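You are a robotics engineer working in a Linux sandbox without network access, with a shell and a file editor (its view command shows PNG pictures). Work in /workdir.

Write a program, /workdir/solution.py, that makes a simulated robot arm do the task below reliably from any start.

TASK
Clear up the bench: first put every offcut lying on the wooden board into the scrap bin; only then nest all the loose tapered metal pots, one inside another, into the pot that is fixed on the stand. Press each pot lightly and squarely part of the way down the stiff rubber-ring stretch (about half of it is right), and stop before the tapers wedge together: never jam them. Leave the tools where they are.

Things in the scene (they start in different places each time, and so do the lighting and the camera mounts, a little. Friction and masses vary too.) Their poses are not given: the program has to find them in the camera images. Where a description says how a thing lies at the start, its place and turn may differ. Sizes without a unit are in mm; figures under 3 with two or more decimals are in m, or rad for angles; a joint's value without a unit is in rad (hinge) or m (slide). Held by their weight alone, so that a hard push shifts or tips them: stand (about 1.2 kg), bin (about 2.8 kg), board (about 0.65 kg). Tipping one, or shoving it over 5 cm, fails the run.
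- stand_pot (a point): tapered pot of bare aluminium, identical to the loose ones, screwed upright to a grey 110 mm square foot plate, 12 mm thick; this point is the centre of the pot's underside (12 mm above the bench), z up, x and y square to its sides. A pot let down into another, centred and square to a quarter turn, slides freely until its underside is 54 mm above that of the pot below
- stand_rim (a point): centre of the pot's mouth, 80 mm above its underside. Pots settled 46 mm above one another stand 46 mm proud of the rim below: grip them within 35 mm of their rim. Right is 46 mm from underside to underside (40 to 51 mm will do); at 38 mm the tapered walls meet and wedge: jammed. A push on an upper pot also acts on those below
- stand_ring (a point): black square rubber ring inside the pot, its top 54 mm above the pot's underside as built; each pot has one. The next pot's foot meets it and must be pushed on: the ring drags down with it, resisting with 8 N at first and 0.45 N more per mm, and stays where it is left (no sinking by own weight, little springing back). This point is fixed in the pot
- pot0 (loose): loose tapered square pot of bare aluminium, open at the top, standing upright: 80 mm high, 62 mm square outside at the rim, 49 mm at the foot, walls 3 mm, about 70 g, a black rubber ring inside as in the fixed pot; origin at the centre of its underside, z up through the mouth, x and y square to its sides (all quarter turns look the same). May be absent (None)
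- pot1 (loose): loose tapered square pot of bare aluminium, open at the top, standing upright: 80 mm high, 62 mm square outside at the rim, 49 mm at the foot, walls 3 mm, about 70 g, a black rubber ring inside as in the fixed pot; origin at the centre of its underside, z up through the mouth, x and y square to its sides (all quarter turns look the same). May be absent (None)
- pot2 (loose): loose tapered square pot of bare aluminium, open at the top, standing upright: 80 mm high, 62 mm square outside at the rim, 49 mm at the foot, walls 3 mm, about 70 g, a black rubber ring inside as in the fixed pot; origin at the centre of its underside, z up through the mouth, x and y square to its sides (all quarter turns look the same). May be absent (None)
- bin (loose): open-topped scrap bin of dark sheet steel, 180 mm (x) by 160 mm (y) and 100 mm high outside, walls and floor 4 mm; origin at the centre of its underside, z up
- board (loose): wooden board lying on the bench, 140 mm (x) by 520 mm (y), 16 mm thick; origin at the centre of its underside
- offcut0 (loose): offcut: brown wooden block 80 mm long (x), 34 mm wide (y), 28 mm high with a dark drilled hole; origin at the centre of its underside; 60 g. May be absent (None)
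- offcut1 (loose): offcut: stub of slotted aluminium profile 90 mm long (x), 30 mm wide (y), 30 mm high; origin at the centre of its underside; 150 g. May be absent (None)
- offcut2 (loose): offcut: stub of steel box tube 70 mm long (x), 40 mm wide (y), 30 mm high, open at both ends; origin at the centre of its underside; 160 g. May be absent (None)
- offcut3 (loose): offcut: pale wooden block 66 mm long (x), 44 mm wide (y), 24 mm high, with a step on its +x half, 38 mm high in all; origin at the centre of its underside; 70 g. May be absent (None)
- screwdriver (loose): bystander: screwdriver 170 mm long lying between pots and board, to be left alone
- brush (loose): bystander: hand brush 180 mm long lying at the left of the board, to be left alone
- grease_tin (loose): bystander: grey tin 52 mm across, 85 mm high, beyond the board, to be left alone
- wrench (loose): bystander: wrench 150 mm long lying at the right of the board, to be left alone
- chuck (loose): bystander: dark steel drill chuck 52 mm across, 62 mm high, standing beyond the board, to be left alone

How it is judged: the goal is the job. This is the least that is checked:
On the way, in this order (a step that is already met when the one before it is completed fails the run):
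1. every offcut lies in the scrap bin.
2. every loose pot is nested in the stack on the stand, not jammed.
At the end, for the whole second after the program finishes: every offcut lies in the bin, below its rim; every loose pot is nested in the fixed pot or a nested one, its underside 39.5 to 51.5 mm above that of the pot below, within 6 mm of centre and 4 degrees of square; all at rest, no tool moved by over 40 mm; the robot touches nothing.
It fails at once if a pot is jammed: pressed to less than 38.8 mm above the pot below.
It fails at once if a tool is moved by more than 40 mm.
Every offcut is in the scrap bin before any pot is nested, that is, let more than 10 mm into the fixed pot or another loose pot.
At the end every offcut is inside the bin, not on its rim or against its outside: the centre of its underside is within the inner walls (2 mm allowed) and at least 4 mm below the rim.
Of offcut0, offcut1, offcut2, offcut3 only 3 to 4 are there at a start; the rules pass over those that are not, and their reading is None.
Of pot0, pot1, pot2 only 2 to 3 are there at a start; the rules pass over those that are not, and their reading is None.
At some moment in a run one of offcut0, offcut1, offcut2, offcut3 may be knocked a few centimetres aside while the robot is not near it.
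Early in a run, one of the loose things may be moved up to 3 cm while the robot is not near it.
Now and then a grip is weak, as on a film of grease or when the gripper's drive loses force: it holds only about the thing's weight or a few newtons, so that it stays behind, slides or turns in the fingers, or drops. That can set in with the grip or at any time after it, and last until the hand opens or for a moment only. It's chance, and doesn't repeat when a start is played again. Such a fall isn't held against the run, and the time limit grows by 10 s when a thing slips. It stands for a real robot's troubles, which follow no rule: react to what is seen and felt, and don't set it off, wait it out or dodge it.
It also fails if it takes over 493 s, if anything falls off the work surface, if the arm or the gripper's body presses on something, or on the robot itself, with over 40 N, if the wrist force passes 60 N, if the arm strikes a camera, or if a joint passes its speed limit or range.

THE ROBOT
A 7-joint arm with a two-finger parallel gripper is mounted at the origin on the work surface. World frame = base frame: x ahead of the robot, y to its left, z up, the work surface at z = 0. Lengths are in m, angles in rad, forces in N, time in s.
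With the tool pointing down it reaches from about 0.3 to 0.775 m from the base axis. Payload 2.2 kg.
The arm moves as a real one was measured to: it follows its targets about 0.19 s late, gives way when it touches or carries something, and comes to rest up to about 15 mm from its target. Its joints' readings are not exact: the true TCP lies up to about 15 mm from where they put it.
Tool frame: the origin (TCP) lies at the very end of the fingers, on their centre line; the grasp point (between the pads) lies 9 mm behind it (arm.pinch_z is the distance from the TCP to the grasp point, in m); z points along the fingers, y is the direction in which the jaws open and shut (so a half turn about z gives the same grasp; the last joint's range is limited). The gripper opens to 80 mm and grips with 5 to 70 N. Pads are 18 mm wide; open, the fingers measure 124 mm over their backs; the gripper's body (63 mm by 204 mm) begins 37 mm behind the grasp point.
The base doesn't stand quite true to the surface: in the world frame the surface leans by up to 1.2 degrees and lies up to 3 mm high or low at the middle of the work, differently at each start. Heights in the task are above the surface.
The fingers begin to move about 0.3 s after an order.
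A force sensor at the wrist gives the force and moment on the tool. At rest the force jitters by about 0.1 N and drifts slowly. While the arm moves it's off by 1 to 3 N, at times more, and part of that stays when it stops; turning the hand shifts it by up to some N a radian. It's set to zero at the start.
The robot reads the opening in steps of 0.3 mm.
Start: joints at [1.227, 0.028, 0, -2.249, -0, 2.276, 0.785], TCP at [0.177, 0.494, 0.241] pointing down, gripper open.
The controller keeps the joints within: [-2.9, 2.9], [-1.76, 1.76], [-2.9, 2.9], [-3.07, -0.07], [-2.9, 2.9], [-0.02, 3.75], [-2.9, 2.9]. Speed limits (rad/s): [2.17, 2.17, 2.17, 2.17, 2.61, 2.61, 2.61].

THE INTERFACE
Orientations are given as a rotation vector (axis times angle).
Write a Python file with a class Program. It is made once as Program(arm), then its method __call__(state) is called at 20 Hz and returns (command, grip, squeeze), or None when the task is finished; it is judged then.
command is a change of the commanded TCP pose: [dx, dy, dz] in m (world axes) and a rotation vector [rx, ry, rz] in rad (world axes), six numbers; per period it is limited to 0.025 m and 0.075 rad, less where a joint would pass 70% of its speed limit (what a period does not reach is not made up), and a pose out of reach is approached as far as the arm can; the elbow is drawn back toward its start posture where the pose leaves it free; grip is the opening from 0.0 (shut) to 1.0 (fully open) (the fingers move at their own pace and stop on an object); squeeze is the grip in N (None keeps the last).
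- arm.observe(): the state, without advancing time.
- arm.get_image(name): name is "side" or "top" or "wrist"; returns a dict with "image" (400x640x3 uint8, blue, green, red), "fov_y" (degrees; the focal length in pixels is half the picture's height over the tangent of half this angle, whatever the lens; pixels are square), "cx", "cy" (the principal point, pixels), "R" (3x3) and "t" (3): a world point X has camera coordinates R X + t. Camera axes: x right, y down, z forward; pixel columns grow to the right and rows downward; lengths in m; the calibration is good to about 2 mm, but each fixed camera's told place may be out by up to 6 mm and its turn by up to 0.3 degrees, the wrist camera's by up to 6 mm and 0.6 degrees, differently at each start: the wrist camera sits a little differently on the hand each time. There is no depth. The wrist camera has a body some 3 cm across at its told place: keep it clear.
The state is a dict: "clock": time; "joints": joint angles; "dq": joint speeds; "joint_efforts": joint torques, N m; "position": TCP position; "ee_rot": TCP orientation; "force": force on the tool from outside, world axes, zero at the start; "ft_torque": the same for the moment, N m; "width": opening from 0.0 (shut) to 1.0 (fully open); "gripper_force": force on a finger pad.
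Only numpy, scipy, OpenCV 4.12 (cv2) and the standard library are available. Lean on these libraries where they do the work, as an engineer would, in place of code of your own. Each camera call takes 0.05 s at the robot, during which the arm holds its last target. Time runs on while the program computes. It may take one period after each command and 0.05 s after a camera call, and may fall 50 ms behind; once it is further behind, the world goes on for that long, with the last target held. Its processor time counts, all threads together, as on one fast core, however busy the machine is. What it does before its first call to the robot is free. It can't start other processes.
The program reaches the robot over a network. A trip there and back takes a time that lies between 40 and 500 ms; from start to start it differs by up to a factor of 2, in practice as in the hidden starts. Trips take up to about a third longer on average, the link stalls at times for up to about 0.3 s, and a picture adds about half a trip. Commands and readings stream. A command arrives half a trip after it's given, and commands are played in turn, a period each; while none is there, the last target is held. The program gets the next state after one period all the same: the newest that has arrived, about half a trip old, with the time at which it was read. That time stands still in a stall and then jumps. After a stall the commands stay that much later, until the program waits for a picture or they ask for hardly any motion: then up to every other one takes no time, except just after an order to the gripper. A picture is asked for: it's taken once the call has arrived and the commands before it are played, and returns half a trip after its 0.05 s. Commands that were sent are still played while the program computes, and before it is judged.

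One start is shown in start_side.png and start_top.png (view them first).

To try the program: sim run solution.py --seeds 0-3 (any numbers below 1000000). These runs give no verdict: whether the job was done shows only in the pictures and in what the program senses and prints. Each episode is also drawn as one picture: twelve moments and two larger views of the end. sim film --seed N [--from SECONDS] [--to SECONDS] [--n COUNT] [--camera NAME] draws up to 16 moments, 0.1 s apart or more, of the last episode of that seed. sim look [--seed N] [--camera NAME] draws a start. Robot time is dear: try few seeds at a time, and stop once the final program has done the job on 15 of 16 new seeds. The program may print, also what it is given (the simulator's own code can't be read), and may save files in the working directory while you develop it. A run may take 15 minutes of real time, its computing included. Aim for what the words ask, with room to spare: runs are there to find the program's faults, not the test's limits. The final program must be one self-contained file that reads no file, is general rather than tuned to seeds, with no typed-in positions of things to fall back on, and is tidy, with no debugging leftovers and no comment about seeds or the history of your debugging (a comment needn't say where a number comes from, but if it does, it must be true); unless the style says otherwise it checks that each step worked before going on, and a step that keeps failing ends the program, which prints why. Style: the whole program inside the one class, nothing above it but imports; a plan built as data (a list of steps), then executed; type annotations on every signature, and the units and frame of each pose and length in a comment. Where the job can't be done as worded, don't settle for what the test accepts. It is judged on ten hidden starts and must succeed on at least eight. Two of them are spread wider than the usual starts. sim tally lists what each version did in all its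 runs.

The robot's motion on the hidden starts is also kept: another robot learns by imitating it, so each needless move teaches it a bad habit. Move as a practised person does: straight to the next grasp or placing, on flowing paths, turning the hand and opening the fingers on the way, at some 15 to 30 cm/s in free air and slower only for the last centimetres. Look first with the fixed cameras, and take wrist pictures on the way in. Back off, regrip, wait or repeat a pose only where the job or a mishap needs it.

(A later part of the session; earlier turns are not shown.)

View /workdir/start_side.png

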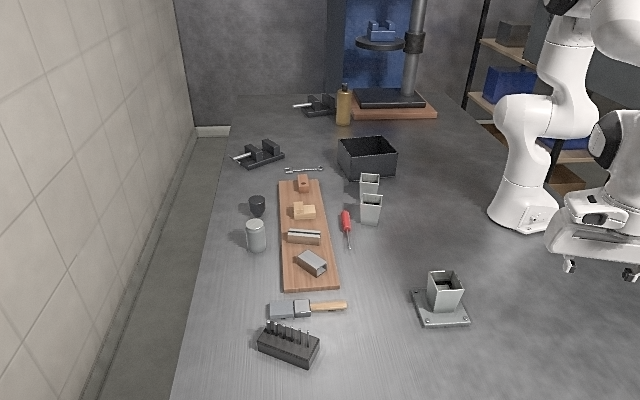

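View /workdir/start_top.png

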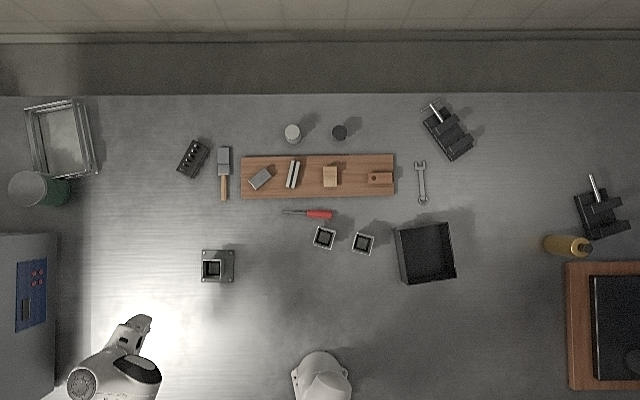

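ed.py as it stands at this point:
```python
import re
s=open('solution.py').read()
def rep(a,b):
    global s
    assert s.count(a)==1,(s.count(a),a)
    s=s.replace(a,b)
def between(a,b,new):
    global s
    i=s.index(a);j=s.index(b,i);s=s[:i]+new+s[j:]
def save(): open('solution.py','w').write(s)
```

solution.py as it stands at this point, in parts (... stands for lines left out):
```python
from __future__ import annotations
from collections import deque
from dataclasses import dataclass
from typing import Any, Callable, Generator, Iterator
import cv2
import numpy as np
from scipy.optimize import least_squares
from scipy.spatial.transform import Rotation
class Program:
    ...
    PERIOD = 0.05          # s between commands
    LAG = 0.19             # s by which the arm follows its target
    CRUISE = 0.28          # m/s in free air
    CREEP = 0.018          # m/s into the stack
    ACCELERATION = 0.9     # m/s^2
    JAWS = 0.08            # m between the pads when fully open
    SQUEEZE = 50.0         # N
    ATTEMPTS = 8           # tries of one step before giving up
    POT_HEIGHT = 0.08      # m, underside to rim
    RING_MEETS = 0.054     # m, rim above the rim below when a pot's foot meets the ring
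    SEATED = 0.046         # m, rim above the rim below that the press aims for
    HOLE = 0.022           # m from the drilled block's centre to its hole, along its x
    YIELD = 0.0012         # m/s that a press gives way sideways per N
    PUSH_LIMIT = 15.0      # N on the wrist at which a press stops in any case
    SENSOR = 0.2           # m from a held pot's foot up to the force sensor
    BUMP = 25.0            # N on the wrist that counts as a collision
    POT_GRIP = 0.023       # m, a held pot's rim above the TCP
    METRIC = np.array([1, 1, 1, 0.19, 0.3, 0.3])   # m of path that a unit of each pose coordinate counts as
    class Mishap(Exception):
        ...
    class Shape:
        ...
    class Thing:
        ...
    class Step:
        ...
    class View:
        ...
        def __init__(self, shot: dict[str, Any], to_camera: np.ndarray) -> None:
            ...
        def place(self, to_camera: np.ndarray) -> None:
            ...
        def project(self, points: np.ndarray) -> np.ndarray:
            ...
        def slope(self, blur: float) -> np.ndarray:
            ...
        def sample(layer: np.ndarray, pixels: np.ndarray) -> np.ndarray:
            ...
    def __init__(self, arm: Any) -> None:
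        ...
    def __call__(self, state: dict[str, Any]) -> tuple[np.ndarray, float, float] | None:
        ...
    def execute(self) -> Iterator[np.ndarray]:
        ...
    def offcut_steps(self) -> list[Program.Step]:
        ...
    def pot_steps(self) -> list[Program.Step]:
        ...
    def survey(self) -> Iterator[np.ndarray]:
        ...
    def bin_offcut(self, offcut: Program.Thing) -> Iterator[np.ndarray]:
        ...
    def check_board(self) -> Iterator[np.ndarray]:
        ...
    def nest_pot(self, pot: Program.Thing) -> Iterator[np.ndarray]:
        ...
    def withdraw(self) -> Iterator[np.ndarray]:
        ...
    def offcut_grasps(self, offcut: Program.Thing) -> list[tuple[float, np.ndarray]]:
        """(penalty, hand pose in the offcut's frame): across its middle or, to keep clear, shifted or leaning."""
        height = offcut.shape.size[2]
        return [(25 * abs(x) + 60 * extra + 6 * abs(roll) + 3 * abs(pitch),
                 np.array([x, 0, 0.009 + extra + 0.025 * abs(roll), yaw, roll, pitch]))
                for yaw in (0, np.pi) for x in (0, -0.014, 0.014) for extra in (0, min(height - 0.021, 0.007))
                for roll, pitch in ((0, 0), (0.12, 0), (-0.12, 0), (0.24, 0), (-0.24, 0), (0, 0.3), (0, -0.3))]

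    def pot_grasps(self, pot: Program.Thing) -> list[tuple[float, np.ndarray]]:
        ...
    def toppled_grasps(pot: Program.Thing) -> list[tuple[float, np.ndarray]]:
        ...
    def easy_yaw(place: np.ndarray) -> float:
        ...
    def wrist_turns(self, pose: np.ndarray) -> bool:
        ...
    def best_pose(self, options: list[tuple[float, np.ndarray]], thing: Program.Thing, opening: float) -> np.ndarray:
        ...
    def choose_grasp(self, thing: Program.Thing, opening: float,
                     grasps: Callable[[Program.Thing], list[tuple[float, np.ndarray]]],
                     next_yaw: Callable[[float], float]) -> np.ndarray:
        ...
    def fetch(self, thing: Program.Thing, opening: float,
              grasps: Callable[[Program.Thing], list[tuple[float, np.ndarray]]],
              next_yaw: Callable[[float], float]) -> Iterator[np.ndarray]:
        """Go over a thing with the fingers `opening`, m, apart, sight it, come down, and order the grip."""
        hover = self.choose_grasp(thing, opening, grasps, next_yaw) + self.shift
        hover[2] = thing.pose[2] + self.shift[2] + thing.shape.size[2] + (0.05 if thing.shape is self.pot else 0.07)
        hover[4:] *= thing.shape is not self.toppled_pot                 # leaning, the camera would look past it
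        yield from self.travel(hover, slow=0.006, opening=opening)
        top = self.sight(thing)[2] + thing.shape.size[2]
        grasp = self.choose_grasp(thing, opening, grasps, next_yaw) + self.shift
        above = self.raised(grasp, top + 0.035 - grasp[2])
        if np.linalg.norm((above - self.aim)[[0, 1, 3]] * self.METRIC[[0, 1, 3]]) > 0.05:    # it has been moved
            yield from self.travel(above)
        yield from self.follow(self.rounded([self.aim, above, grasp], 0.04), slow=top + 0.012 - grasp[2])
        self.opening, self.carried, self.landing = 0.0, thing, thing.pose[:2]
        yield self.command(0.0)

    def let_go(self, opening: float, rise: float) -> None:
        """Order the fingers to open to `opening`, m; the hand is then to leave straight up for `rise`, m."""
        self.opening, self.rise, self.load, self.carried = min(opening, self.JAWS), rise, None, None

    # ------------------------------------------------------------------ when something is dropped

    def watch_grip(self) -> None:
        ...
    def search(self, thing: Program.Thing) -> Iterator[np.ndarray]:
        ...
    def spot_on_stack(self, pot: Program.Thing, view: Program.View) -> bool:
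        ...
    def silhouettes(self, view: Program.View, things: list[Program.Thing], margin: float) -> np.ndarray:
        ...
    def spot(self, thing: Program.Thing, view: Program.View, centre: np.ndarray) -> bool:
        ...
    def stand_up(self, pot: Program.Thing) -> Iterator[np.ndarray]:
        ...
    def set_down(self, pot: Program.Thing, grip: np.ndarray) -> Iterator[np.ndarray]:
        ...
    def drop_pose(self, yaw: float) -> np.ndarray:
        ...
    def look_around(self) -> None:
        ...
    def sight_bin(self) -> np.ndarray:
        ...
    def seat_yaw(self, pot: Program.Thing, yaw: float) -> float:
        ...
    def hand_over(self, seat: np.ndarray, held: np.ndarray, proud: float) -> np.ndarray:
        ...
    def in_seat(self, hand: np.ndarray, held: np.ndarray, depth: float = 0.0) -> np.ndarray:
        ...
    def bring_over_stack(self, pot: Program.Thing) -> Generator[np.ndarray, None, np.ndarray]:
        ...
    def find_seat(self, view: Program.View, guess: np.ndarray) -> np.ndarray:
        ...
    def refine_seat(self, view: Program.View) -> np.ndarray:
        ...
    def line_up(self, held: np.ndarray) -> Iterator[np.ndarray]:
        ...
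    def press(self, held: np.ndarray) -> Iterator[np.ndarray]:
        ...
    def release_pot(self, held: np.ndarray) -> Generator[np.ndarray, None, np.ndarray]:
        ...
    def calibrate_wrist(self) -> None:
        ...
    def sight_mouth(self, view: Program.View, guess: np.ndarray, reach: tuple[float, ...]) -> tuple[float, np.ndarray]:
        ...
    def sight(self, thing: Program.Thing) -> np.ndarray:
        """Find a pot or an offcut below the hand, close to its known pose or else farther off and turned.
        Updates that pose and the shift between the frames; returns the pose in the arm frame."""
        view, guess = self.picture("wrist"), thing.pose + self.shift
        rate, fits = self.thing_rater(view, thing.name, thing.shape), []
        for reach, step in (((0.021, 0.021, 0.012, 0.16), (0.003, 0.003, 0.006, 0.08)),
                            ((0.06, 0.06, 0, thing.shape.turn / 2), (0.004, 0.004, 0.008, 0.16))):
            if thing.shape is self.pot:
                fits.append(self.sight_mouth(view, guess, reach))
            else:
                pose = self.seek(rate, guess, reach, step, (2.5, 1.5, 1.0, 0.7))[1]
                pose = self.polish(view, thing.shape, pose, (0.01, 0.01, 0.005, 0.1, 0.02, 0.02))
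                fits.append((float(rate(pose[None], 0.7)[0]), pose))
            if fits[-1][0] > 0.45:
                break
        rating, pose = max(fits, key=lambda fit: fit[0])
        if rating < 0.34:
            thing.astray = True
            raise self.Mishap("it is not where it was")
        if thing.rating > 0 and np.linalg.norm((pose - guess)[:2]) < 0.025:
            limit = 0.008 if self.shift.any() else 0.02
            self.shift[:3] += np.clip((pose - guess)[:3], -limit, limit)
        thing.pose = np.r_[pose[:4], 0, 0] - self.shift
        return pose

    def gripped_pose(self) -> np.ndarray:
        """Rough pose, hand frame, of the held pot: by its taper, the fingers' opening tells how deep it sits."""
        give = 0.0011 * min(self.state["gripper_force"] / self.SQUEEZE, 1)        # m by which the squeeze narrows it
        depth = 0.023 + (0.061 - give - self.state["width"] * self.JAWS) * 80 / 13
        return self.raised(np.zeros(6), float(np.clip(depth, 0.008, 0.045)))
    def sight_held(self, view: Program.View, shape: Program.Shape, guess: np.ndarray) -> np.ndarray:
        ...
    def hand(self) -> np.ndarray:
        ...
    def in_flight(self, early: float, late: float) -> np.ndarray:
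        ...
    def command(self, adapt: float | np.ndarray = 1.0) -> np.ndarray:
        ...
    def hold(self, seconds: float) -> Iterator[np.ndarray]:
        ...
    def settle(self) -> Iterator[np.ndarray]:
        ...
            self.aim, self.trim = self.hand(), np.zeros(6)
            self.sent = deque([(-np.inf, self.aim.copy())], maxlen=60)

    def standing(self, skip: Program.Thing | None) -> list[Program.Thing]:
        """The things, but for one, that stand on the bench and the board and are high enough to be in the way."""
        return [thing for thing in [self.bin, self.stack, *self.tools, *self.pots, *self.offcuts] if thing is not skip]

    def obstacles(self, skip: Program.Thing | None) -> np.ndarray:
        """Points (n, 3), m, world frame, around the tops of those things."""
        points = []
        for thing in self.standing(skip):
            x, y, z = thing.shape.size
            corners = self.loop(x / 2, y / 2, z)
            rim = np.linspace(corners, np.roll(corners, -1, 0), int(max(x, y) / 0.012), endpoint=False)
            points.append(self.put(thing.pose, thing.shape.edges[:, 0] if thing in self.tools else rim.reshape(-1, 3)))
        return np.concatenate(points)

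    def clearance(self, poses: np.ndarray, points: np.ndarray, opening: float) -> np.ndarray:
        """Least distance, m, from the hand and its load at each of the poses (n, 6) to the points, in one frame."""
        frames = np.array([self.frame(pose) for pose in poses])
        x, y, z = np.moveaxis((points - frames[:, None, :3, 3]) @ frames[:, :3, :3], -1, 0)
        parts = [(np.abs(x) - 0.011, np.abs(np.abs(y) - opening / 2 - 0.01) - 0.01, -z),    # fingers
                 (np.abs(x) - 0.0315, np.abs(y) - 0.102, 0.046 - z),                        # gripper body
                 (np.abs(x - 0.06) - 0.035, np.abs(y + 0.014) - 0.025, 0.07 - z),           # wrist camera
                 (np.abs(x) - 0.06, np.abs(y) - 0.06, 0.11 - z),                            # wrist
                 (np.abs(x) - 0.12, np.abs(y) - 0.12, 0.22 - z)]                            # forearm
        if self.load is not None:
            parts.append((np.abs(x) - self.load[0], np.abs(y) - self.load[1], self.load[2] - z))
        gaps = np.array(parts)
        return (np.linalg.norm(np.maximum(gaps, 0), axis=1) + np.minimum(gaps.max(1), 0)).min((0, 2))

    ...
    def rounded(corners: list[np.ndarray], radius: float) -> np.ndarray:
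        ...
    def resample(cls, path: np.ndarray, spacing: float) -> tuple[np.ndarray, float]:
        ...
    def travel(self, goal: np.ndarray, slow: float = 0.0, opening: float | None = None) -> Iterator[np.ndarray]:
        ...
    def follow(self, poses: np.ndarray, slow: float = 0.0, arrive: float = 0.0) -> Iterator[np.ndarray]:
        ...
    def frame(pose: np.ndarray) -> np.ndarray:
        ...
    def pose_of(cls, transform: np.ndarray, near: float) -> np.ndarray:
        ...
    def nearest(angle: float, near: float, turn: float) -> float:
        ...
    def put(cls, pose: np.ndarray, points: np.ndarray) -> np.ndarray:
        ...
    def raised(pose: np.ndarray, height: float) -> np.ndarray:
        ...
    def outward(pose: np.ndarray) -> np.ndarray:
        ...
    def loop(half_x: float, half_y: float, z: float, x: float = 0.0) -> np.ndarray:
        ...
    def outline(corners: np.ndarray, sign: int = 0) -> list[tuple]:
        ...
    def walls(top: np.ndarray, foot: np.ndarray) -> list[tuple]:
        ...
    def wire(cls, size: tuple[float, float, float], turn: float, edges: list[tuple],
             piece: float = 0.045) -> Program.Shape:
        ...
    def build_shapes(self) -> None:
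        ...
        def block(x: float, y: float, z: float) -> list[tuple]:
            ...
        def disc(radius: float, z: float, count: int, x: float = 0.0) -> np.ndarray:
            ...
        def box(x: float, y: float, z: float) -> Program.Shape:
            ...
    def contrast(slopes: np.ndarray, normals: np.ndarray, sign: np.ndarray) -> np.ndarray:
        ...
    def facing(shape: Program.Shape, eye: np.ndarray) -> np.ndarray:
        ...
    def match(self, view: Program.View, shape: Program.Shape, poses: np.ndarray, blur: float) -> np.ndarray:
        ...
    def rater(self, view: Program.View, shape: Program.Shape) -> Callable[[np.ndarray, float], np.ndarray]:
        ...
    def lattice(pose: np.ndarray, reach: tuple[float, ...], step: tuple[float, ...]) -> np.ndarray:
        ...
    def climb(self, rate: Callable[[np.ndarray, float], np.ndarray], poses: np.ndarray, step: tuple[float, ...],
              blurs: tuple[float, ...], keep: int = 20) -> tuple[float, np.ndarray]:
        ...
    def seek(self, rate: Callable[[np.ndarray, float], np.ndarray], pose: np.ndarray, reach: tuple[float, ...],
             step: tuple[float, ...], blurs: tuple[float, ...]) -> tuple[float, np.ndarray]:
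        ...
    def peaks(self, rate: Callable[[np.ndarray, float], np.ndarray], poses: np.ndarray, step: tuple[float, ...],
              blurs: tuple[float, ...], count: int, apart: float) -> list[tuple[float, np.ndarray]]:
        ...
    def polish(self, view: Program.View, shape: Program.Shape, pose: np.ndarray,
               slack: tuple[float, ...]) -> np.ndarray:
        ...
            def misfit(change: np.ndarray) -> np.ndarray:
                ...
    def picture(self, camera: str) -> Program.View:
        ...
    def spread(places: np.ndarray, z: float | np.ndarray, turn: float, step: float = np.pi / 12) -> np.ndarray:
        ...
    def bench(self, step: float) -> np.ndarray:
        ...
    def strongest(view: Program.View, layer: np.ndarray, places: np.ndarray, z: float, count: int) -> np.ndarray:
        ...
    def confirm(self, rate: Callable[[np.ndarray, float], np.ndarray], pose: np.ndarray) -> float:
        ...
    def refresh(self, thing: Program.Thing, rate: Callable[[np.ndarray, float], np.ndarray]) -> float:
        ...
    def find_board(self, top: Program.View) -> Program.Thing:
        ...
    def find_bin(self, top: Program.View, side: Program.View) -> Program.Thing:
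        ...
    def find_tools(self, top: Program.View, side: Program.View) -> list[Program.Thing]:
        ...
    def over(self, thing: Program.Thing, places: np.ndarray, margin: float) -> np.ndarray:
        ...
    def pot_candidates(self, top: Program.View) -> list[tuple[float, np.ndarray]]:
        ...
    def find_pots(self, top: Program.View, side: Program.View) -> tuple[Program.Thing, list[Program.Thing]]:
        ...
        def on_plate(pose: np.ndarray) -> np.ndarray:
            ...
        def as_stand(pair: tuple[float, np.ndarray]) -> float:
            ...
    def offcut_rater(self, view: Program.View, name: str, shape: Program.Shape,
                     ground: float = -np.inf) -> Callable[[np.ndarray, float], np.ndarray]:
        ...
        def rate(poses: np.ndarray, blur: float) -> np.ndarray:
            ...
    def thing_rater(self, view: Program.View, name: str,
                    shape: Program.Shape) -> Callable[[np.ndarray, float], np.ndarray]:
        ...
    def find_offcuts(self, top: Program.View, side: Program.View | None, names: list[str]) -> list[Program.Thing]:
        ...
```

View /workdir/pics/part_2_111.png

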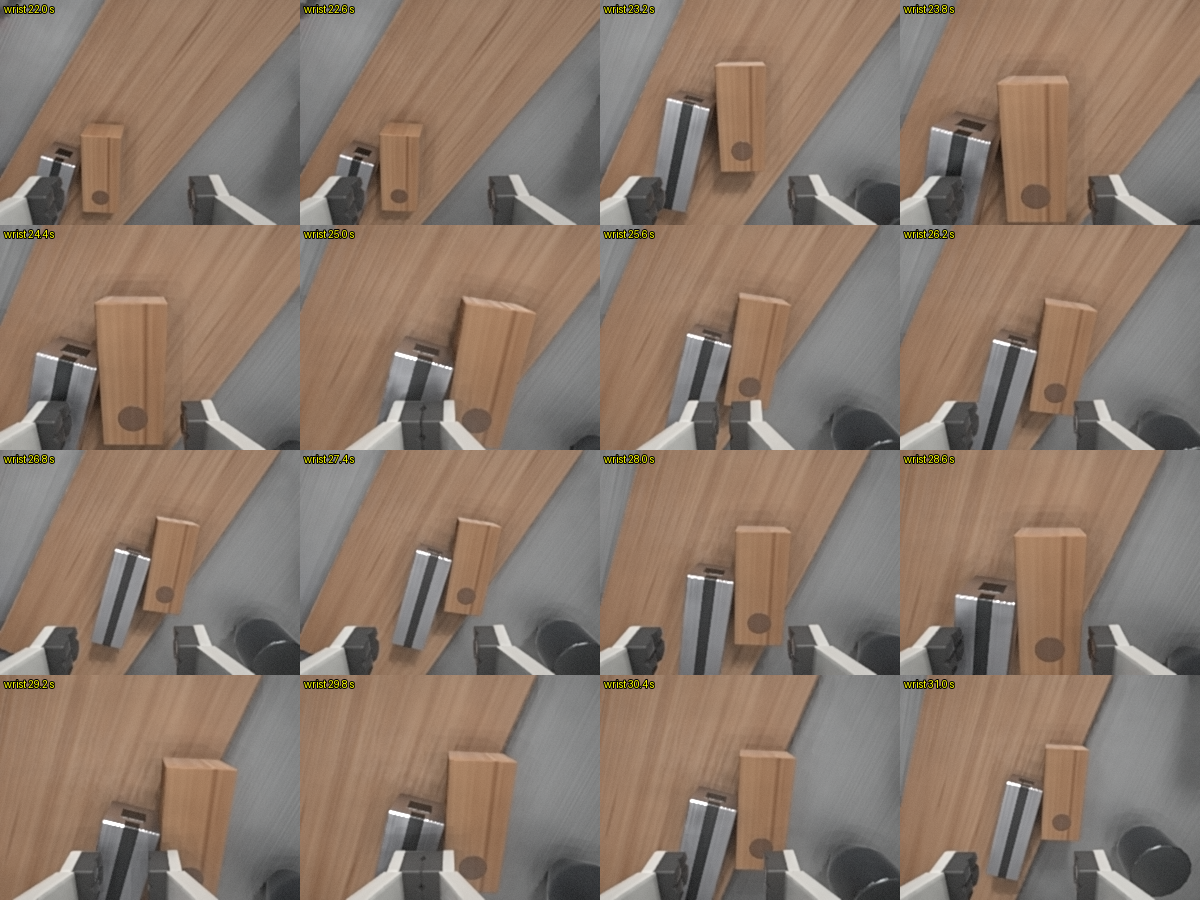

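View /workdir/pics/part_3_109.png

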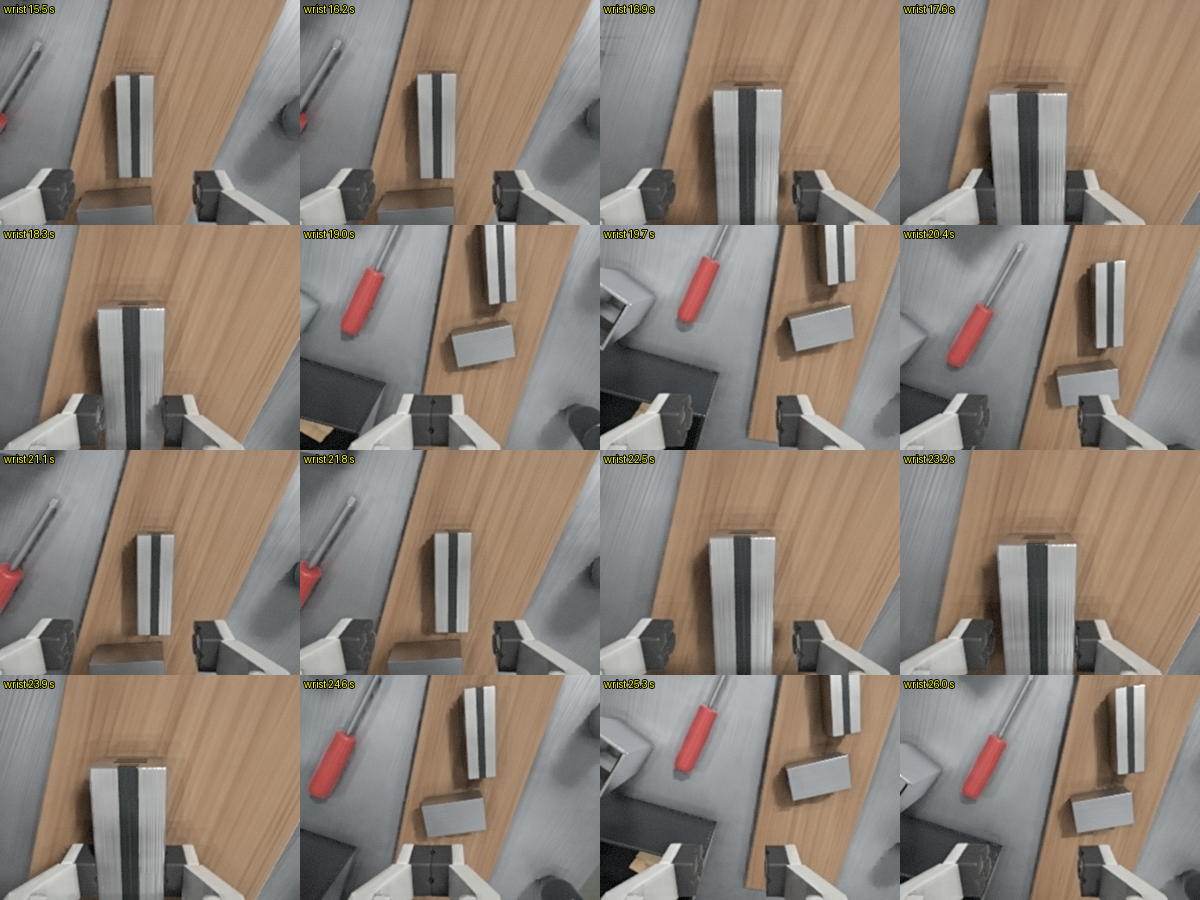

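```bash
cd /workdir; sim film --seed 111 --from 0 --to 22 --n 6 --camera top; cat mkdev.py; cat t11.py; cat show2.py
```

```text
picture: /workdir/pics/part_4_111.png
# builds dev.py: the solution plus logging of states and pictures
import sys
s=open('solution.py').read()
s+='''

import pickle, time as _t, traceback
_Base = Program
class _Arm:
    def __init__(s, arm, pics): s.a, s.pics, s.pinch_z = arm, pics, arm.pinch_z
    def observe(s): return s.a.observe()
    def get_image(s, n):
        c = s.a.get_image(n); s.pics.append(dict(c, name=n, st=s.a.observe())); return c
class Program(_Base):
    def __init__(s, arm):
        np.set_printoptions(suppress=True, precision=3, linewidth=200)
        s._pics, s._log, s._fits = [], [], []
        super().__init__(_Arm(arm, s._pics))
        s._inner = s.commands; s.commands = s._all()
    def polish(s, view, shape, pose, slack):
        out = super().polish(view, shape, pose, slack)
        s._fits.append((len(s._pics) - 1, view.project(s.put(out, shape.edges))[s.facing(shape, (np.linalg.inv(s.frame(out))[:3] @ np.r_[view.eye, 1])[None])[0] > 0]))
        return out
    def _all(s):
        try:
            yield from s._inner
            print('END %.1f' % s.state['clock'])
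            s.picture('top'); s.picture('side')
            yield from s._inspect()
        except Exception:
            print(traceback.format_exc())
        f = 'data/run_%d.pkl' % _t.time_ns(); pickle.dump((s._log, s._pics, s._fits), open(f, 'wb')); print('LOG', f)
    def _inspect(s):
        if s.seat is None or s.pots: return
        o = []
        for k in range(4):
            a = s.nearest(s.seat[3] + k * np.pi / 2, s.easy_yaw(s.seat), 2 * np.pi); n = np.array([np.cos(a), np.sin(a)])
            o.append((.3 * abs(a - s.aim[3]), np.r_[s.stack.pose[:2] + .08 * n, s.stack.pose[2] + .012, a, -.75 * n[1], .75 * n[0]]))
        g = s.best_pose(o, None, .08) + s.shift
        yield from s.follow(s.raised(s.aim, .02)); yield from s.travel(g); yield from s.hold(.5)
        v = s.picture('wrist'); s._pics[-1].update(insp=(v.to_camera, np.r_[s.seat[:3], g[3], 0, 0]))
    def _say(s, *a): print('    [%.1f]' % s.state['clock'], *a)
    def sight_held(s, view, shape, guess):
        o = super().sight_held(view, shape, guess); s._say('held', (o * 1e3).round(1), 'w %.1f' % (guess[2] * 1e3), 'r %.2f' % s.match(view, shape, o[None], .7)[0]); return o
    def sight_mouth(s, view, guess, reach):
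        r, o = super().sight_mouth(view, guess, reach); s._say('mouth %.2f' % r, ((o - guess) * 1e3).round(1)); return r, o
    def sight(s, thing):
        g = thing.pose + s.shift; o = super().sight(thing)
        if thing not in s.pots: s._say('sight', thing.name, ((o - g) * 1e3).round(1))
        return o
    def refresh(s, thing, rate):
        b = thing.pose; r = super().refresh(thing, rate)
        if np.linalg.norm((thing.pose - b)[:2]) > .004: s._say('moved', thing.name, round(r, 2), round(thing.rating, 2), ((thing.pose - b) * 1e3).round())
        return r
    def refine_seat(s, view):
        o = super().refine_seat(view); s._say('refine', (np.linalg.inv(s.frame(s.seat)) @ s.frame(o))[:2, 3] * 1e3, 'r %.2f' % s.match(view, s.mouth_and_ring, (s.seat + (o - s.seat) / .8)[None], .7)[0], 'trip %.2f' % s.trip); return o
    def line_up(s, held):
        t = s.state['clock']; yield from super().line_up(held)
        s._say('gate after %.1f' % (s.state['clock'] - t), (s.in_seat(s.hand(), held, .08) * 1e3).round(1))
    def press(s, held):
        tare = np.mean(s.forces, 0); seat = s.seat.copy(); rows = []; rad = seat[:2] / np.linalg.norm(seat[:2])
        try:
            for c in super().press(held):
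                f = np.mean(list(s.forces)[-3:], 0) - tare; m = (np.linalg.inv(s.frame(seat)) @ s.frame(s.hand()) @ s.frame(held) @ [0, 0, -.08, 1])[:3] * 1e3
                rows.append(np.r_[m + [0, 0, 80], f[:2] @ rad, f[1] * rad[0] - f[0] * rad[1], f[2]]); yield c
        finally:
            r = np.array(rows[:1] * 7 + rows); k = np.argmax(r[:, 2] < 79.5)
            s._say('press %.1fs entry' % (len(r) * .05), r[k, :2].round(1), 'ring %+.1f' % (np.nan if s.seat is None else (s.seat[2] - seat[2]) * 1e3), 'end', r[-7, :3].round(1), 'F rad,tan,z', r[-7, 3:].round(1), 'peak', r[np.argmax(r[:, 5]), 3:].round(1))
    def __call__(s, st):
        r = super().__call__(st)
        s._log.append(dict(st, aim=s.aim.copy(), trim=s.trim.copy(), hand=s.hand(), g=s.opening, trip=s.trip))
        return r
'''
if len(sys.argv)>1: s+=open(sys.argv[1]).read()
open('dev.py','w').write(s)
from t6 import *
# foot error (radial, tangential, z) around each entry, against the final lateral aim
def foot(h): return p.put(h,np.array([0,0,-.057]))
W,H=600,260;ims=[]
for arg in sys.argv[1:]:
    run,t=arg.split(':');t=float(t)
    log,pics,fits=load(f'data/r{run}.pkl')
    L=[l for l in log if t-3.5<=l['clock']<=t+2.5];g=[l for l in L if l['clock']<=t-.3][-1]
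    ref=foot(g['aim']);r=ref[:2]/np.linalg.norm(ref[:2]);B=np.array([[r[0],r[1],0],[-r[1],r[0],0],[0,0,1]])
    im=np.full((H,W,3),255,np.uint8);X=(np.array([l['clock'] for l in L])-t+3.5)*100
    e=np.array([B@(foot(l['hand'])-ref) for l in L])*1e3;c=np.array([B@(foot(l['aim']+l['trim'])-ref) for l in L])*1e3
    for y in (-3.5,0,3.5): cv2.line(im,(0,int(H/2-y*14)),(W,int(H/2-y*14)),(200,200,200))
    cv2.line(im,(350,0),(350,H),(200,200,200))
    for k,col in enumerate(((0,0,255),(0,160,0),(255,0,0))):
        for d,th in((e,2),(c,1)): cv2.polylines(im,[np.c_[X,H/2-np.clip(d[:,k]*(14 if k<2 else 4),-200,200)].astype(np.int32)],False,col,th,cv2.LINE_AA)
    cv2.putText(im,arg+' r=%.2f'%np.linalg.norm(ref[:2]),(400,20),0,.5,(0,0,0));ims.append(cv2.copyMakeBorder(im,1,1,1,1,0))
while len(ims)%3: ims.append(ims[0]*0)
cv2.imwrite('pics/a.png',np.vstack([np.hstack(ims[i:i+3]) for i in range(0,len(ims),3)]))
from u import *
import sys
ims=[]
for a in sys.argv[1:]:
    run,t=a.split(':');log,pics,fits=load(f'data/r{run}.pkl')
    i=min((i for i,p in enumerate(pics) if p['name']=='wrist'),key=lambda i:abs(pics[i]['st']['clock']-float(t)));im=pics[i]['image'].copy()
    for k,es in fits:
        if k==i:
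            for e in es: cv2.line(im,*[tuple((np.clip(q,-2000,2000)*16).astype(int).tolist()) for q in e],(0,255,0),1,cv2.LINE_AA,4)
    cv2.putText(im,a,(5,20),0,.6,(0,255,255),2);ims.append(im)
ims+=[ims[0]*0]*(-len(ims)%3)
cv2.imwrite('pics/a.png',np.vstack([np.hstack(ims[i:i+3]) for i in range(0,len(ims),3)]))
```

View /workdir/pics/part_4_111.png

View /workdir/pics/film_90_108.png

View /workdir/pics/film_90_109.png

View /workdir/pics/film_90_110.png

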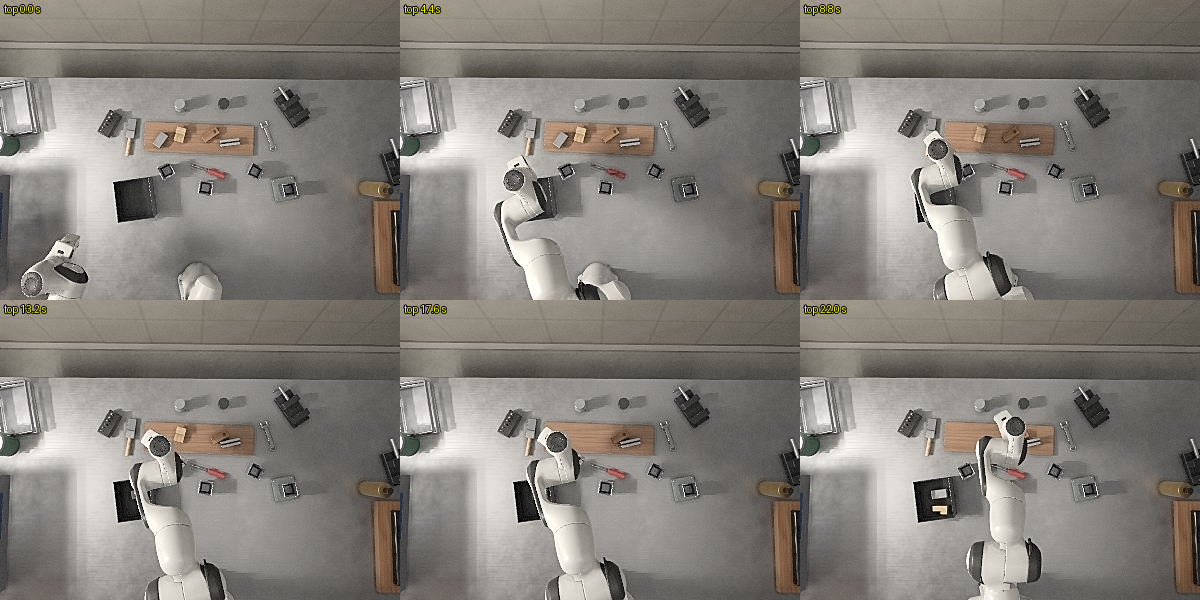

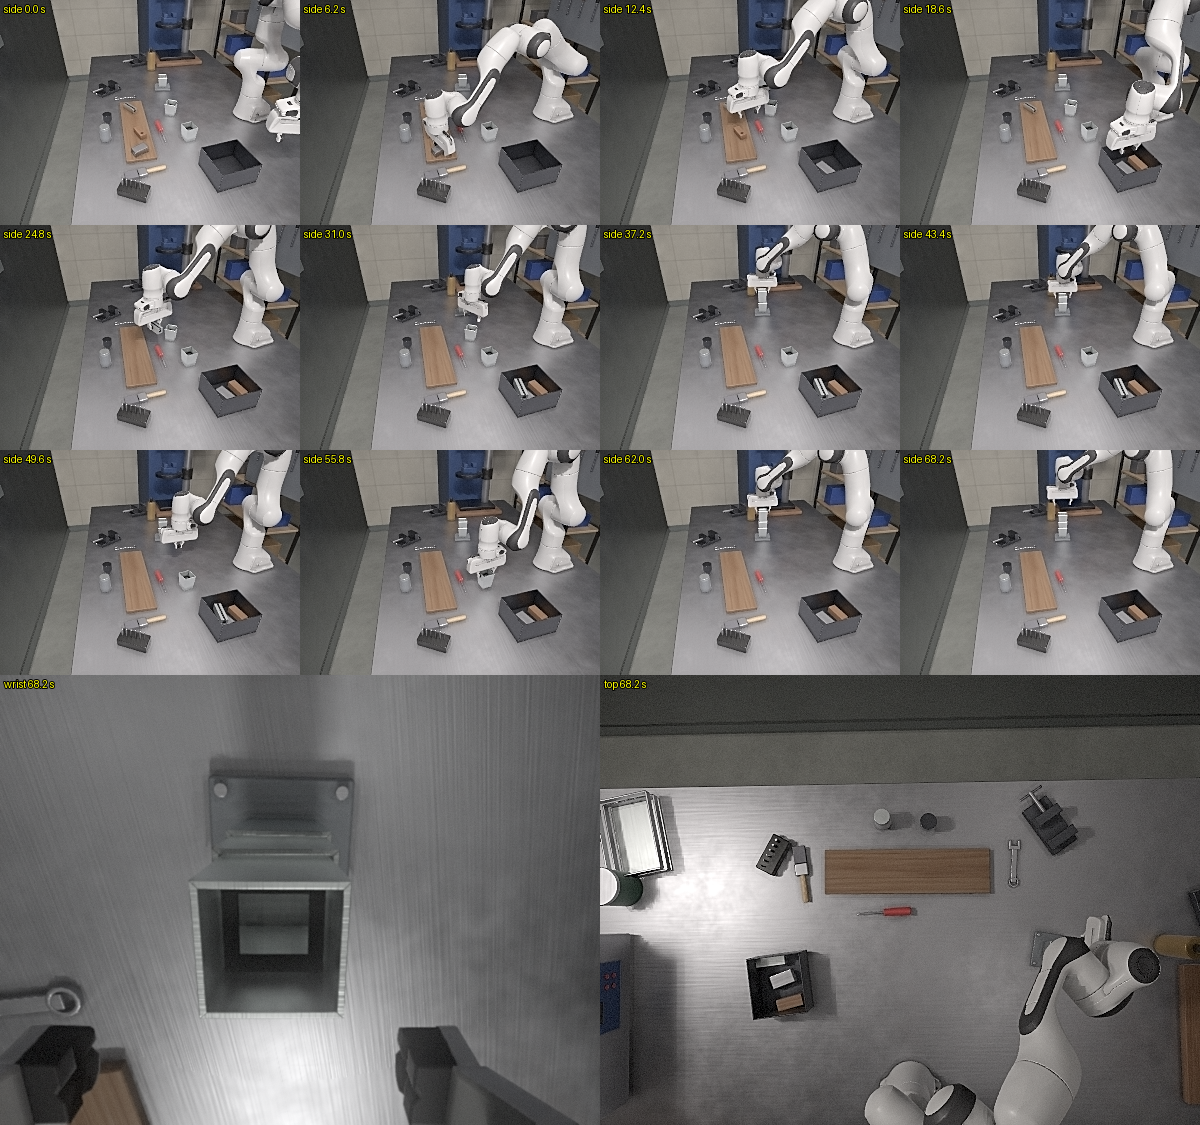

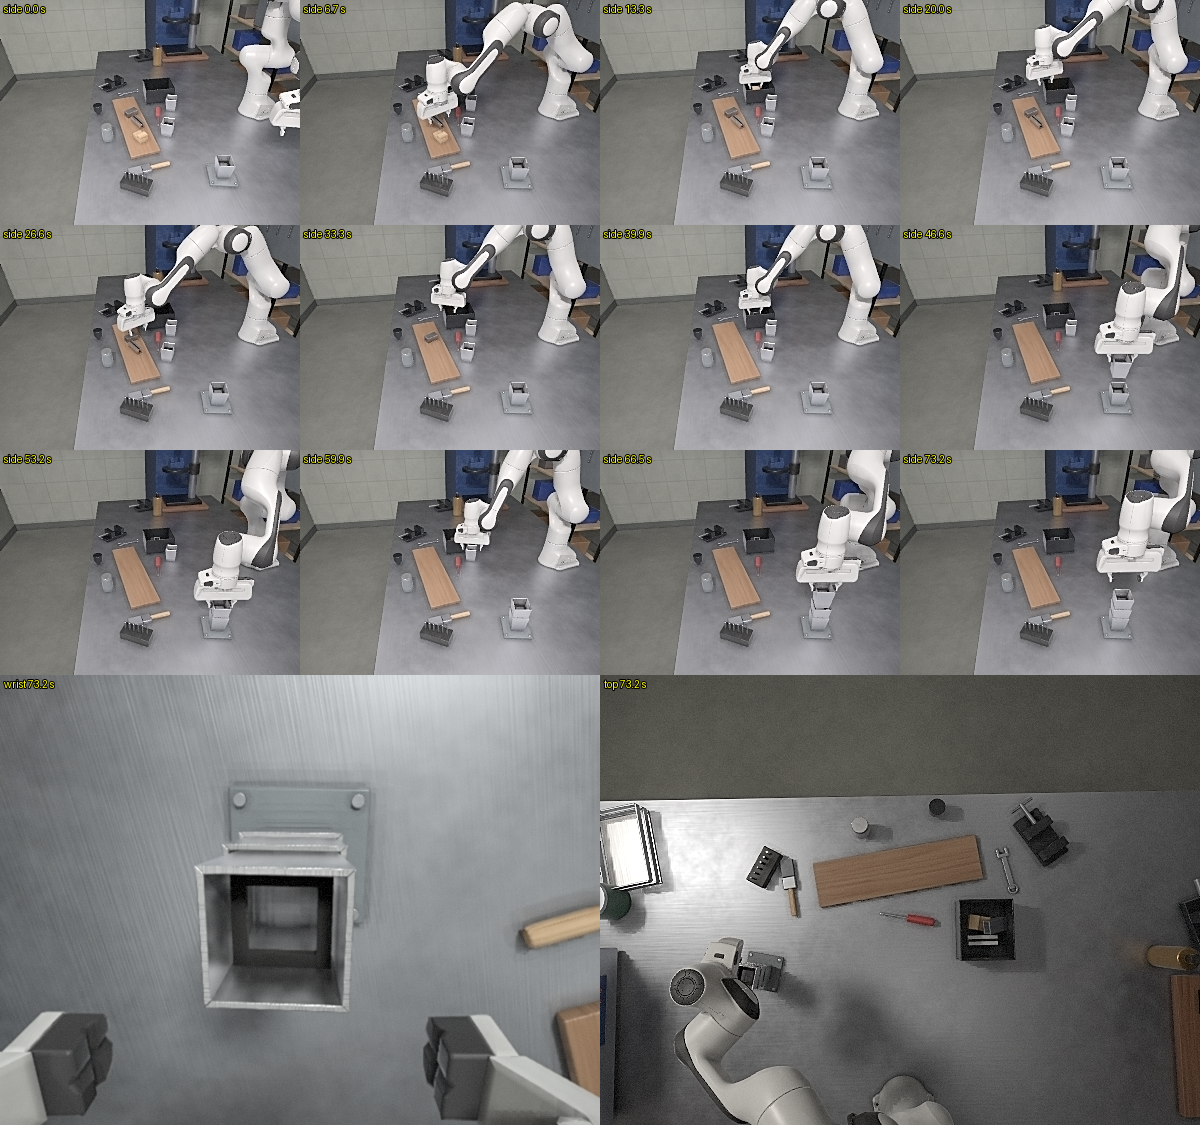

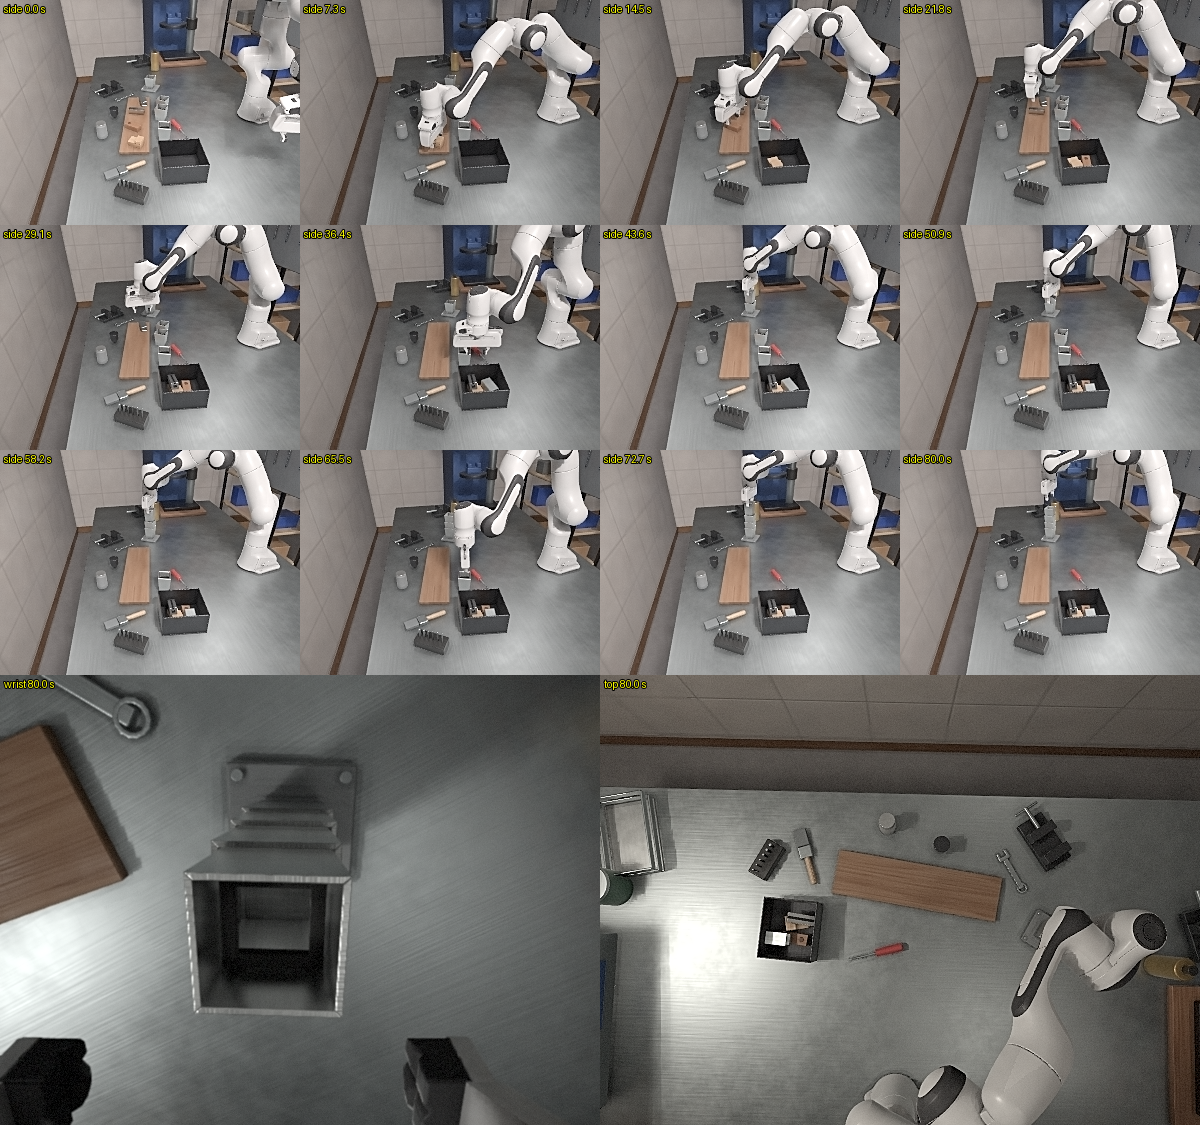

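```bash
cd /workdir; cp solution.py v_100_111.py; python3 - <<'E'
from ed import *
rep('''        top = self.sight(thing)[2] + thing.shape.size[2]
        grasp = self.choose_grasp(thing, opening, grasps, next_yaw) + self.shift
        above''','''        top = self.sight(thing)[2] + thing.shape.size[2]
        grasp = self.choose_grasp(thing, opening, grasps, next_yaw)
        neighbours = self.neighbours(thing)
        if neighbours and self.clearance(grasp[None], self.tops(neighbours), opening)[0] < 0:
            yield from self.push_clear(thing)
            raise self.Mishap("it lay too close to another for the fingers")
        grasp = grasp + self.shift
        above''')
rep('''    def let_go(self, opening''','''    def neighbours(self, thing: Program.Thing) -> list[Program.Thing]:
        """The other offcuts that lie near enough to a thing to be in the fingers' way."""
        return [other for other in self.offcuts
                if other is not thing and np.linalg.norm((other.pose - thing.pose)[:2]) < 0.12]

    def push_clear(self, offcut: Program.Thing) -> Iterator[np.ndarray]:
        """With the fingers shut, push an offcut lengthwise out from beside its neighbour, toward the most room."""
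        half, stroke, points = offcut.shape.size[0] / 2, 0.055, self.obstacles(offcut)         # m, m, world frame
        options = []
        for way in (1, -1):
            ends = self.put(offcut.pose, way * np.array([[stroke, 0, 0], [stroke + half, 0, 0]]))   # its middle, front
            room = np.minimum(np.linalg.norm(points[:, None, :2] - ends[:, :2], axis=2).min(0), 0.05).sum()
            for yaw in (np.pi / 2, -np.pi / 2):
                behind = self.frame(np.array([-way * (half + 0.026), 0, 0.01, yaw, 0, 0]))     # hand, offcut's frame
                pose = self.pose_of(self.frame(offcut.pose) @ behind, self.easy_yaw(offcut.pose))
                options.append((0.4 * abs(pose[3] - self.aim[3]) - 60 * room - self.over(self.board, ends[0], 0.0), pose))
        start = self.best_pose(options, offcut, 0.0)
        ahead = self.outward(offcut.pose - start)
        self.opening = 0.0
        yield from self.travel(start + self.shift, slow=0.035)
        yield from self.follow(self.aim + (stroke + 0.01) * ahead, slow=stroke + 0.01)
        offcut.pose, offcut.rating, self.rise = offcut.pose + stroke * ahead, 0.0, 0.04

    def let_go(self, opening''')
between('''    def obstacles(self''','''    def clearance(''','''    def obstacles(self, skip: Program.Thing | None) -> np.ndarray:
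        """Points (n, 3), m, world frame, on the tops of those things."""
        return self.tops(self.standing(skip))

    def tops(self, things: list[Program.Thing]) -> np.ndarray:
        """Points (n, 3), m, world frame, around the tops of some things, and also across those of offcuts."""
        points = []
        for thing in things:
            x, y, z = thing.shape.size
            for share in (1, 0.3) if thing in self.offcuts else (1,):
                corners = self.loop(x / 2, share * y / 2, z)
                rim = np.linspace(corners, np.roll(corners, -1, 0), int(max(x, y) / 0.012), endpoint=False)
                points.append(self.put(thing.pose, thing.shape.edges[:, 0] if thing in self.tools else rim.reshape(-1, 3)))
        return np.concatenate(points)

''')
rep('''        thing.pose = np.r_[pose[:4], 0, 0] - self.shift
        return pose
''','''        thing.pose = np.r_[pose[:4], 0, 0] - self.shift
        for other in self.neighbours(thing):
            rating, seen = self.seek(self.thing_rater(view, other.name, other.shape), other.pose + self.shift,
                                     (0.036, 0.036, 0, 0.48), (0.004, 0.004, 0, 0.16), (2.5, 1.5, 1.0, 0.7))
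            if rating > 0.45 and not self.over(thing, seen - self.shift, 0.005):
                other.pose, other.rating = seen - self.shift, 0.0
        return pose
''')
rep("Updates that pose and the shift between the frames; returns the pose in the arm frame.","Updates that pose, its neighbours' and the shift between the frames; returns the pose in the arm frame.")
rep('''        """(penalty, hand pose in the offcut's frame): across its middle or, to keep clear, shifted or leaning."""
        height = offcut.shape.size[2]
''','''        """(penalty, hand pose in the offcut's frame): across its middle or, to keep clear, shifted or leaning."""
        height, far = offcut.shape.size[2], 0.3 * offcut.shape.size[0]
''')
rep('''                for yaw in (0, np.pi) for x in (0, -0.014, 0.014) for extra in (0, min(height - 0.021, 0.007))
''','''                for yaw in (0, np.pi) for x in (0, -0.014, 0.014, -far, far) for extra in (0, min(height - 0.021, 0.007))
''')
save()
E
cat t13.py t6.py u.py; ls data
```

```text
from t6 import *
ims=[]
for run in sys.argv[1:]:
    log,pics,fits=load(f'data/r{run}.pkl');c,s=pics[:2]
    v=P.View(c,T(c));sd=P.View(s,T(s));im=cv2.resize(c['image'],None,fx=2,fy=2,interpolation=cv2.INTER_CUBIC)
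    p.board=p.find_board(v);b=p.bin=p.find_bin(v,sd);tins=p.find_tools(v,sd);st,pots=p.find_pots(v,sd);off=p.find_offcuts(v,sd,list(p.offcut_shapes))
    for t in [p.board,b]+tins+off: draw(im,v,t.shape,t.pose,2)
    for t in pots: draw(im,v,p.mouth,t.pose,2,(0,255,255))
    draw(im,v,p.stand_from_side,st.pose,2,(255,0,255));cv2.putText(im,run,(330,200),0,.7,(0,0,255),2)
    print(run,[(round(t.rating,2),t.pose[:2]) for t in tins]);ims.append(im[170:600,320:960])
while len(ims)%3: ims.append(ims[0]*0)
cv2.imwrite('pics/a.png',np.vstack([np.hstack(ims[i:i+3]) for i in range(0,len(ims),3)]))
from u import *
import time,sys
from solution import Program as P
np.set_printoptions(suppress=True,precision=2,linewidth=200)
def T(c):
    M=np.eye(4);M[:3,:3]=c['R'];M[:3,3]=c['t'];return M
p=P.__new__(P);p.build_shapes()
def draw(im,v,sh,pose,k=1,col=(0,255,0)):
    eye=np.linalg.inv(p.frame(pose))[:3]@np.r_[v.eye,1]; w=p.facing(sh,eye[None])[0]
    for e,s in zip(v.project(p.put(pose,sh.edges)),w):
        if s>0: cv2.line(im,*[tuple((((q+.5)*k-.5)*16).astype(int).tolist()) for q in e],col,1,cv2.LINE_AA,4)
if __name__=='__main__':
  ims=[];cv2.setNumThreads(1)
  for i in range(40):
    d=load(f'data/s{i}.pkl');v=P.View(d['top'],T(d['top']));sd=P.View(d['side'],T(d['side']));ts=[time.time()]
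    im=cv2.resize(d['top']['image'],None,fx=2,fy=2,interpolation=cv2.INTER_CUBIC)
    p.board=p.find_board(v);b=p.bin=p.find_bin(v,sd);tins=p.find_tools(v,sd);ts.append(time.time())
    st,pots=p.find_pots(v,sd);ts.append(time.time())
    off=p.find_offcuts(v,sd,list(p.offcut_shapes));ts.append(time.time())
    for t in [p.board,b]+tins: draw(im,v,t.shape,t.pose,2)
    for t in pots: draw(im,v,p.mouth,t.pose,2,(0,255,255))
    draw(im,v,p.stand_from_side,st.pose,2,(255,0,255))
    for t in off: draw(im,v,t.shape,t.pose,2,(255,0,0) if t.rating>.8 else (0,0,255))
    print(i,np.array([t.rating for t in pots]),[(t.name[:4],round(t.rating,2)) for t in off],np.diff(ts),'r %.2f'%max(np.hypot(*t.pose[:2]) for t in off),'stand %.2f'%np.hypot(*st.pose[:2]))
    ims.append(im[200:600,320:1000])
  for k in range(3): cv2.imwrite(f'pics/m{k}.png',np.vstack([np.hstack((ims+ims)[i:i+3]) for i in range(k*15,k*15+15,3)]))
import pickle,cv2,numpy as np
from scipy.spatial.transform import Rotation as Rot
def load(f): return pickle.load(open(f,'rb'))
def K(c):
    f=200/np.tan(np.radians(c['fov_y'])/2); return np.array([[f,0,c['cx']],[0,f,c['cy']],[0,0,1]])
def back(c,uv,z):
    d=c['R'].T@np.linalg.solve(K(c),[uv[0],uv[1],1]); o=-c['R'].T@c['t']; return o+d*(z-o[2])/d[2]
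def proj(c,X):
    p=(np.asarray(X)@c['R'].T+c['t'])@K(c).T; return p[...,:2]/p[...,2:]
p1.pkl
r1.pkl
r2.pkl
r3.pkl
r4.pkl
r40.pkl
r41.pkl
r42.pkl
r43.pkl
r44.pkl
r45.pkl
r46.pkl
r47.pkl
r48.pkl
r49.pkl
r5.pkl
r50.pkl
r51.pkl
r52.pkl
r53.pkl
r54.pkl
r55.pkl
r56.pkl
r57.pkl
r58.pkl
r6.pkl
r7.pkl
s0.pkl
s1.pkl
s10.pkl
s11.pkl
s12.pkl
s13.pkl
s14.pkl
s15.pkl
s16.pkl
s17.pkl
s18.pkl
s19.pkl
s2.pkl
s20.pkl
s21.pkl
s22.pkl
s23.pkl
s24.pkl
s25.pkl
s26.pkl
s27.pkl
s28.pkl
s29.pkl
s3.pkl
s30.pkl
s31.pkl
s32.pkl
s33.pkl
s34.pkl
s35.pkl
s36.pkl
s37.pkl
s38.pkl
s39.pkl
s4.pkl
s5.pkl
s6.pkl
s7.pkl
s8.pkl
s9.pkl
scenes.pkl
```

```bash
cd /workdir; python3 - <<'E'
from ed import *
rep("height, far = offcut.shape.size[2], 0.3 * offcut.shape.size[0]","height = offcut.shape.size[2]")
rep("(0, -0.014, 0.014, -far, far)","(0, -0.014, 0.014)")
save()
E
cat > t20.py <<'E'
from t6 import *
cv2.setNumThreads(1)
sc=[(f's{i}',load(f'data/s{i}.pkl')) for i in range(40)]
for r in range(40,59):
    pics=load(f'data/r{r}.pkl')[1]; sc.append((f'r{r}',dict(top=pics[0],side=pics[1])))
for n,d in sc:
    v=P.View(d['top'],T(d['top']));sd=P.View(d['side'],T(d['side']))
    p.board=p.find_board(v);p.bin=p.find_bin(v,sd);p.tools=p.find_tools(v,sd);p.stack,p.pots=p.find_pots(v,sd);p.offcuts=p.find_offcuts(v,sd,list(p.offcut_shapes))
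    p.load=None;p.aim=np.array([.18,.49,.24,1.2,0,0]);out=[]
    for st in p.offcut_steps()[:-1]:
        t=st.things[0];op=min(t.shape.size[1]+.03,.08);t0=time.time()
        g=p.choose_grasp(t,op,p.offcut_grasps,lambda y:y);dt=time.time()-t0;nb=p.neighbours(t)
        out.append(round(1e3*p.clearance(g[None],p.tops(nb),op)[0]) if nb else None);p.offcuts.remove(t)
    print(n,out,round(dt,3))
E
export OMP_NUM_THREADS=1 OPENBLAS_NUM_THREADS=1; python3 t20.py
```

```text
s0 [None, 12, None] 0.017
s1 [15, None, 51, None] 0.024
s2 [None, None, None] 0.02
s3 [31, None, 27, None] 0.02
s4 [24, None, None] 0.02
s5 [17, None, None] 0.019
s6 [None, 11, None, None] 0.018
s7 [None, 8, 46, None] 0.025
s8 [None, None, None] 0.029
s9 [None, 15, None] 0.02
s10 [None, None, None] 0.023
s11 [30, None, None] 0.022
s12 [None, None, None] 0.017
s13 [None, None, None] 0.02
s14 [None, None, 26, None] 0.021
s15 [None, 57, 25, None] 0.021
s16 [None, None, None] 0.021
s17 [None, None, 19, None] 0.018
s18 [None, None, None] 0.021
s19 [26, None, None, None] 0.023
s20 [None, None, None] 0.02
s21 [None, None, None] 0.019
s22 [None, None, None] 0.023
s23 [None, 22, None] 0.019
s24 [17, None, 11, None] 0.019
s25 [None, 57, None, None] 0.021
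s26 [None, None, None] 0.021
s27 [None, None, None, None] 0.018
s28 [None, None, None] 0.02
s29 [None, 14, None, None] 0.022
s30 [21, None, None, None] 0.021
s31 [43, None, None, None] 0.018
s32 [None, None, None] 0.022
s33 [25, None, None, None] 0.024
s34 [24, 47, None] 0.02
s35 [None, 55, None, None] 0.019
s36 [None, None, 16, None] 0.018
s37 [34, None, 12, None] 0.019
s38 [42, None, 66, None] 0.017
s39 [None, None, None] 0.018
r40 [15, None, None] 0.019
r41 [None, None, None, None] 0.02
r42 [21, 50, None, None] 0.022
r43 [None, None, None] 0.018
r44 [None, None, None] 0.019
r45 [30, 41, 9, None] 0.021
r46 [None, 25, None] 0.018
r47 [None, None, 12, None] 0.018
r48 [None, None, None] 0.023
r49 [None, None, None, None] 0.021
r50 [None, None, 13, None] 0.016
r51 [46, None, None] 0.022
r52 [None, 8, None] 0.018
r53 [27, None, None] 0.019
r54 [None, None, 10, None] 0.023
r55 [None, None, 27, None] 0.022
r56 [None, None, None] 0.019
r57 [None, None, 56, None] 0.021
r58 [None, 17, 8, None] 0.017
```

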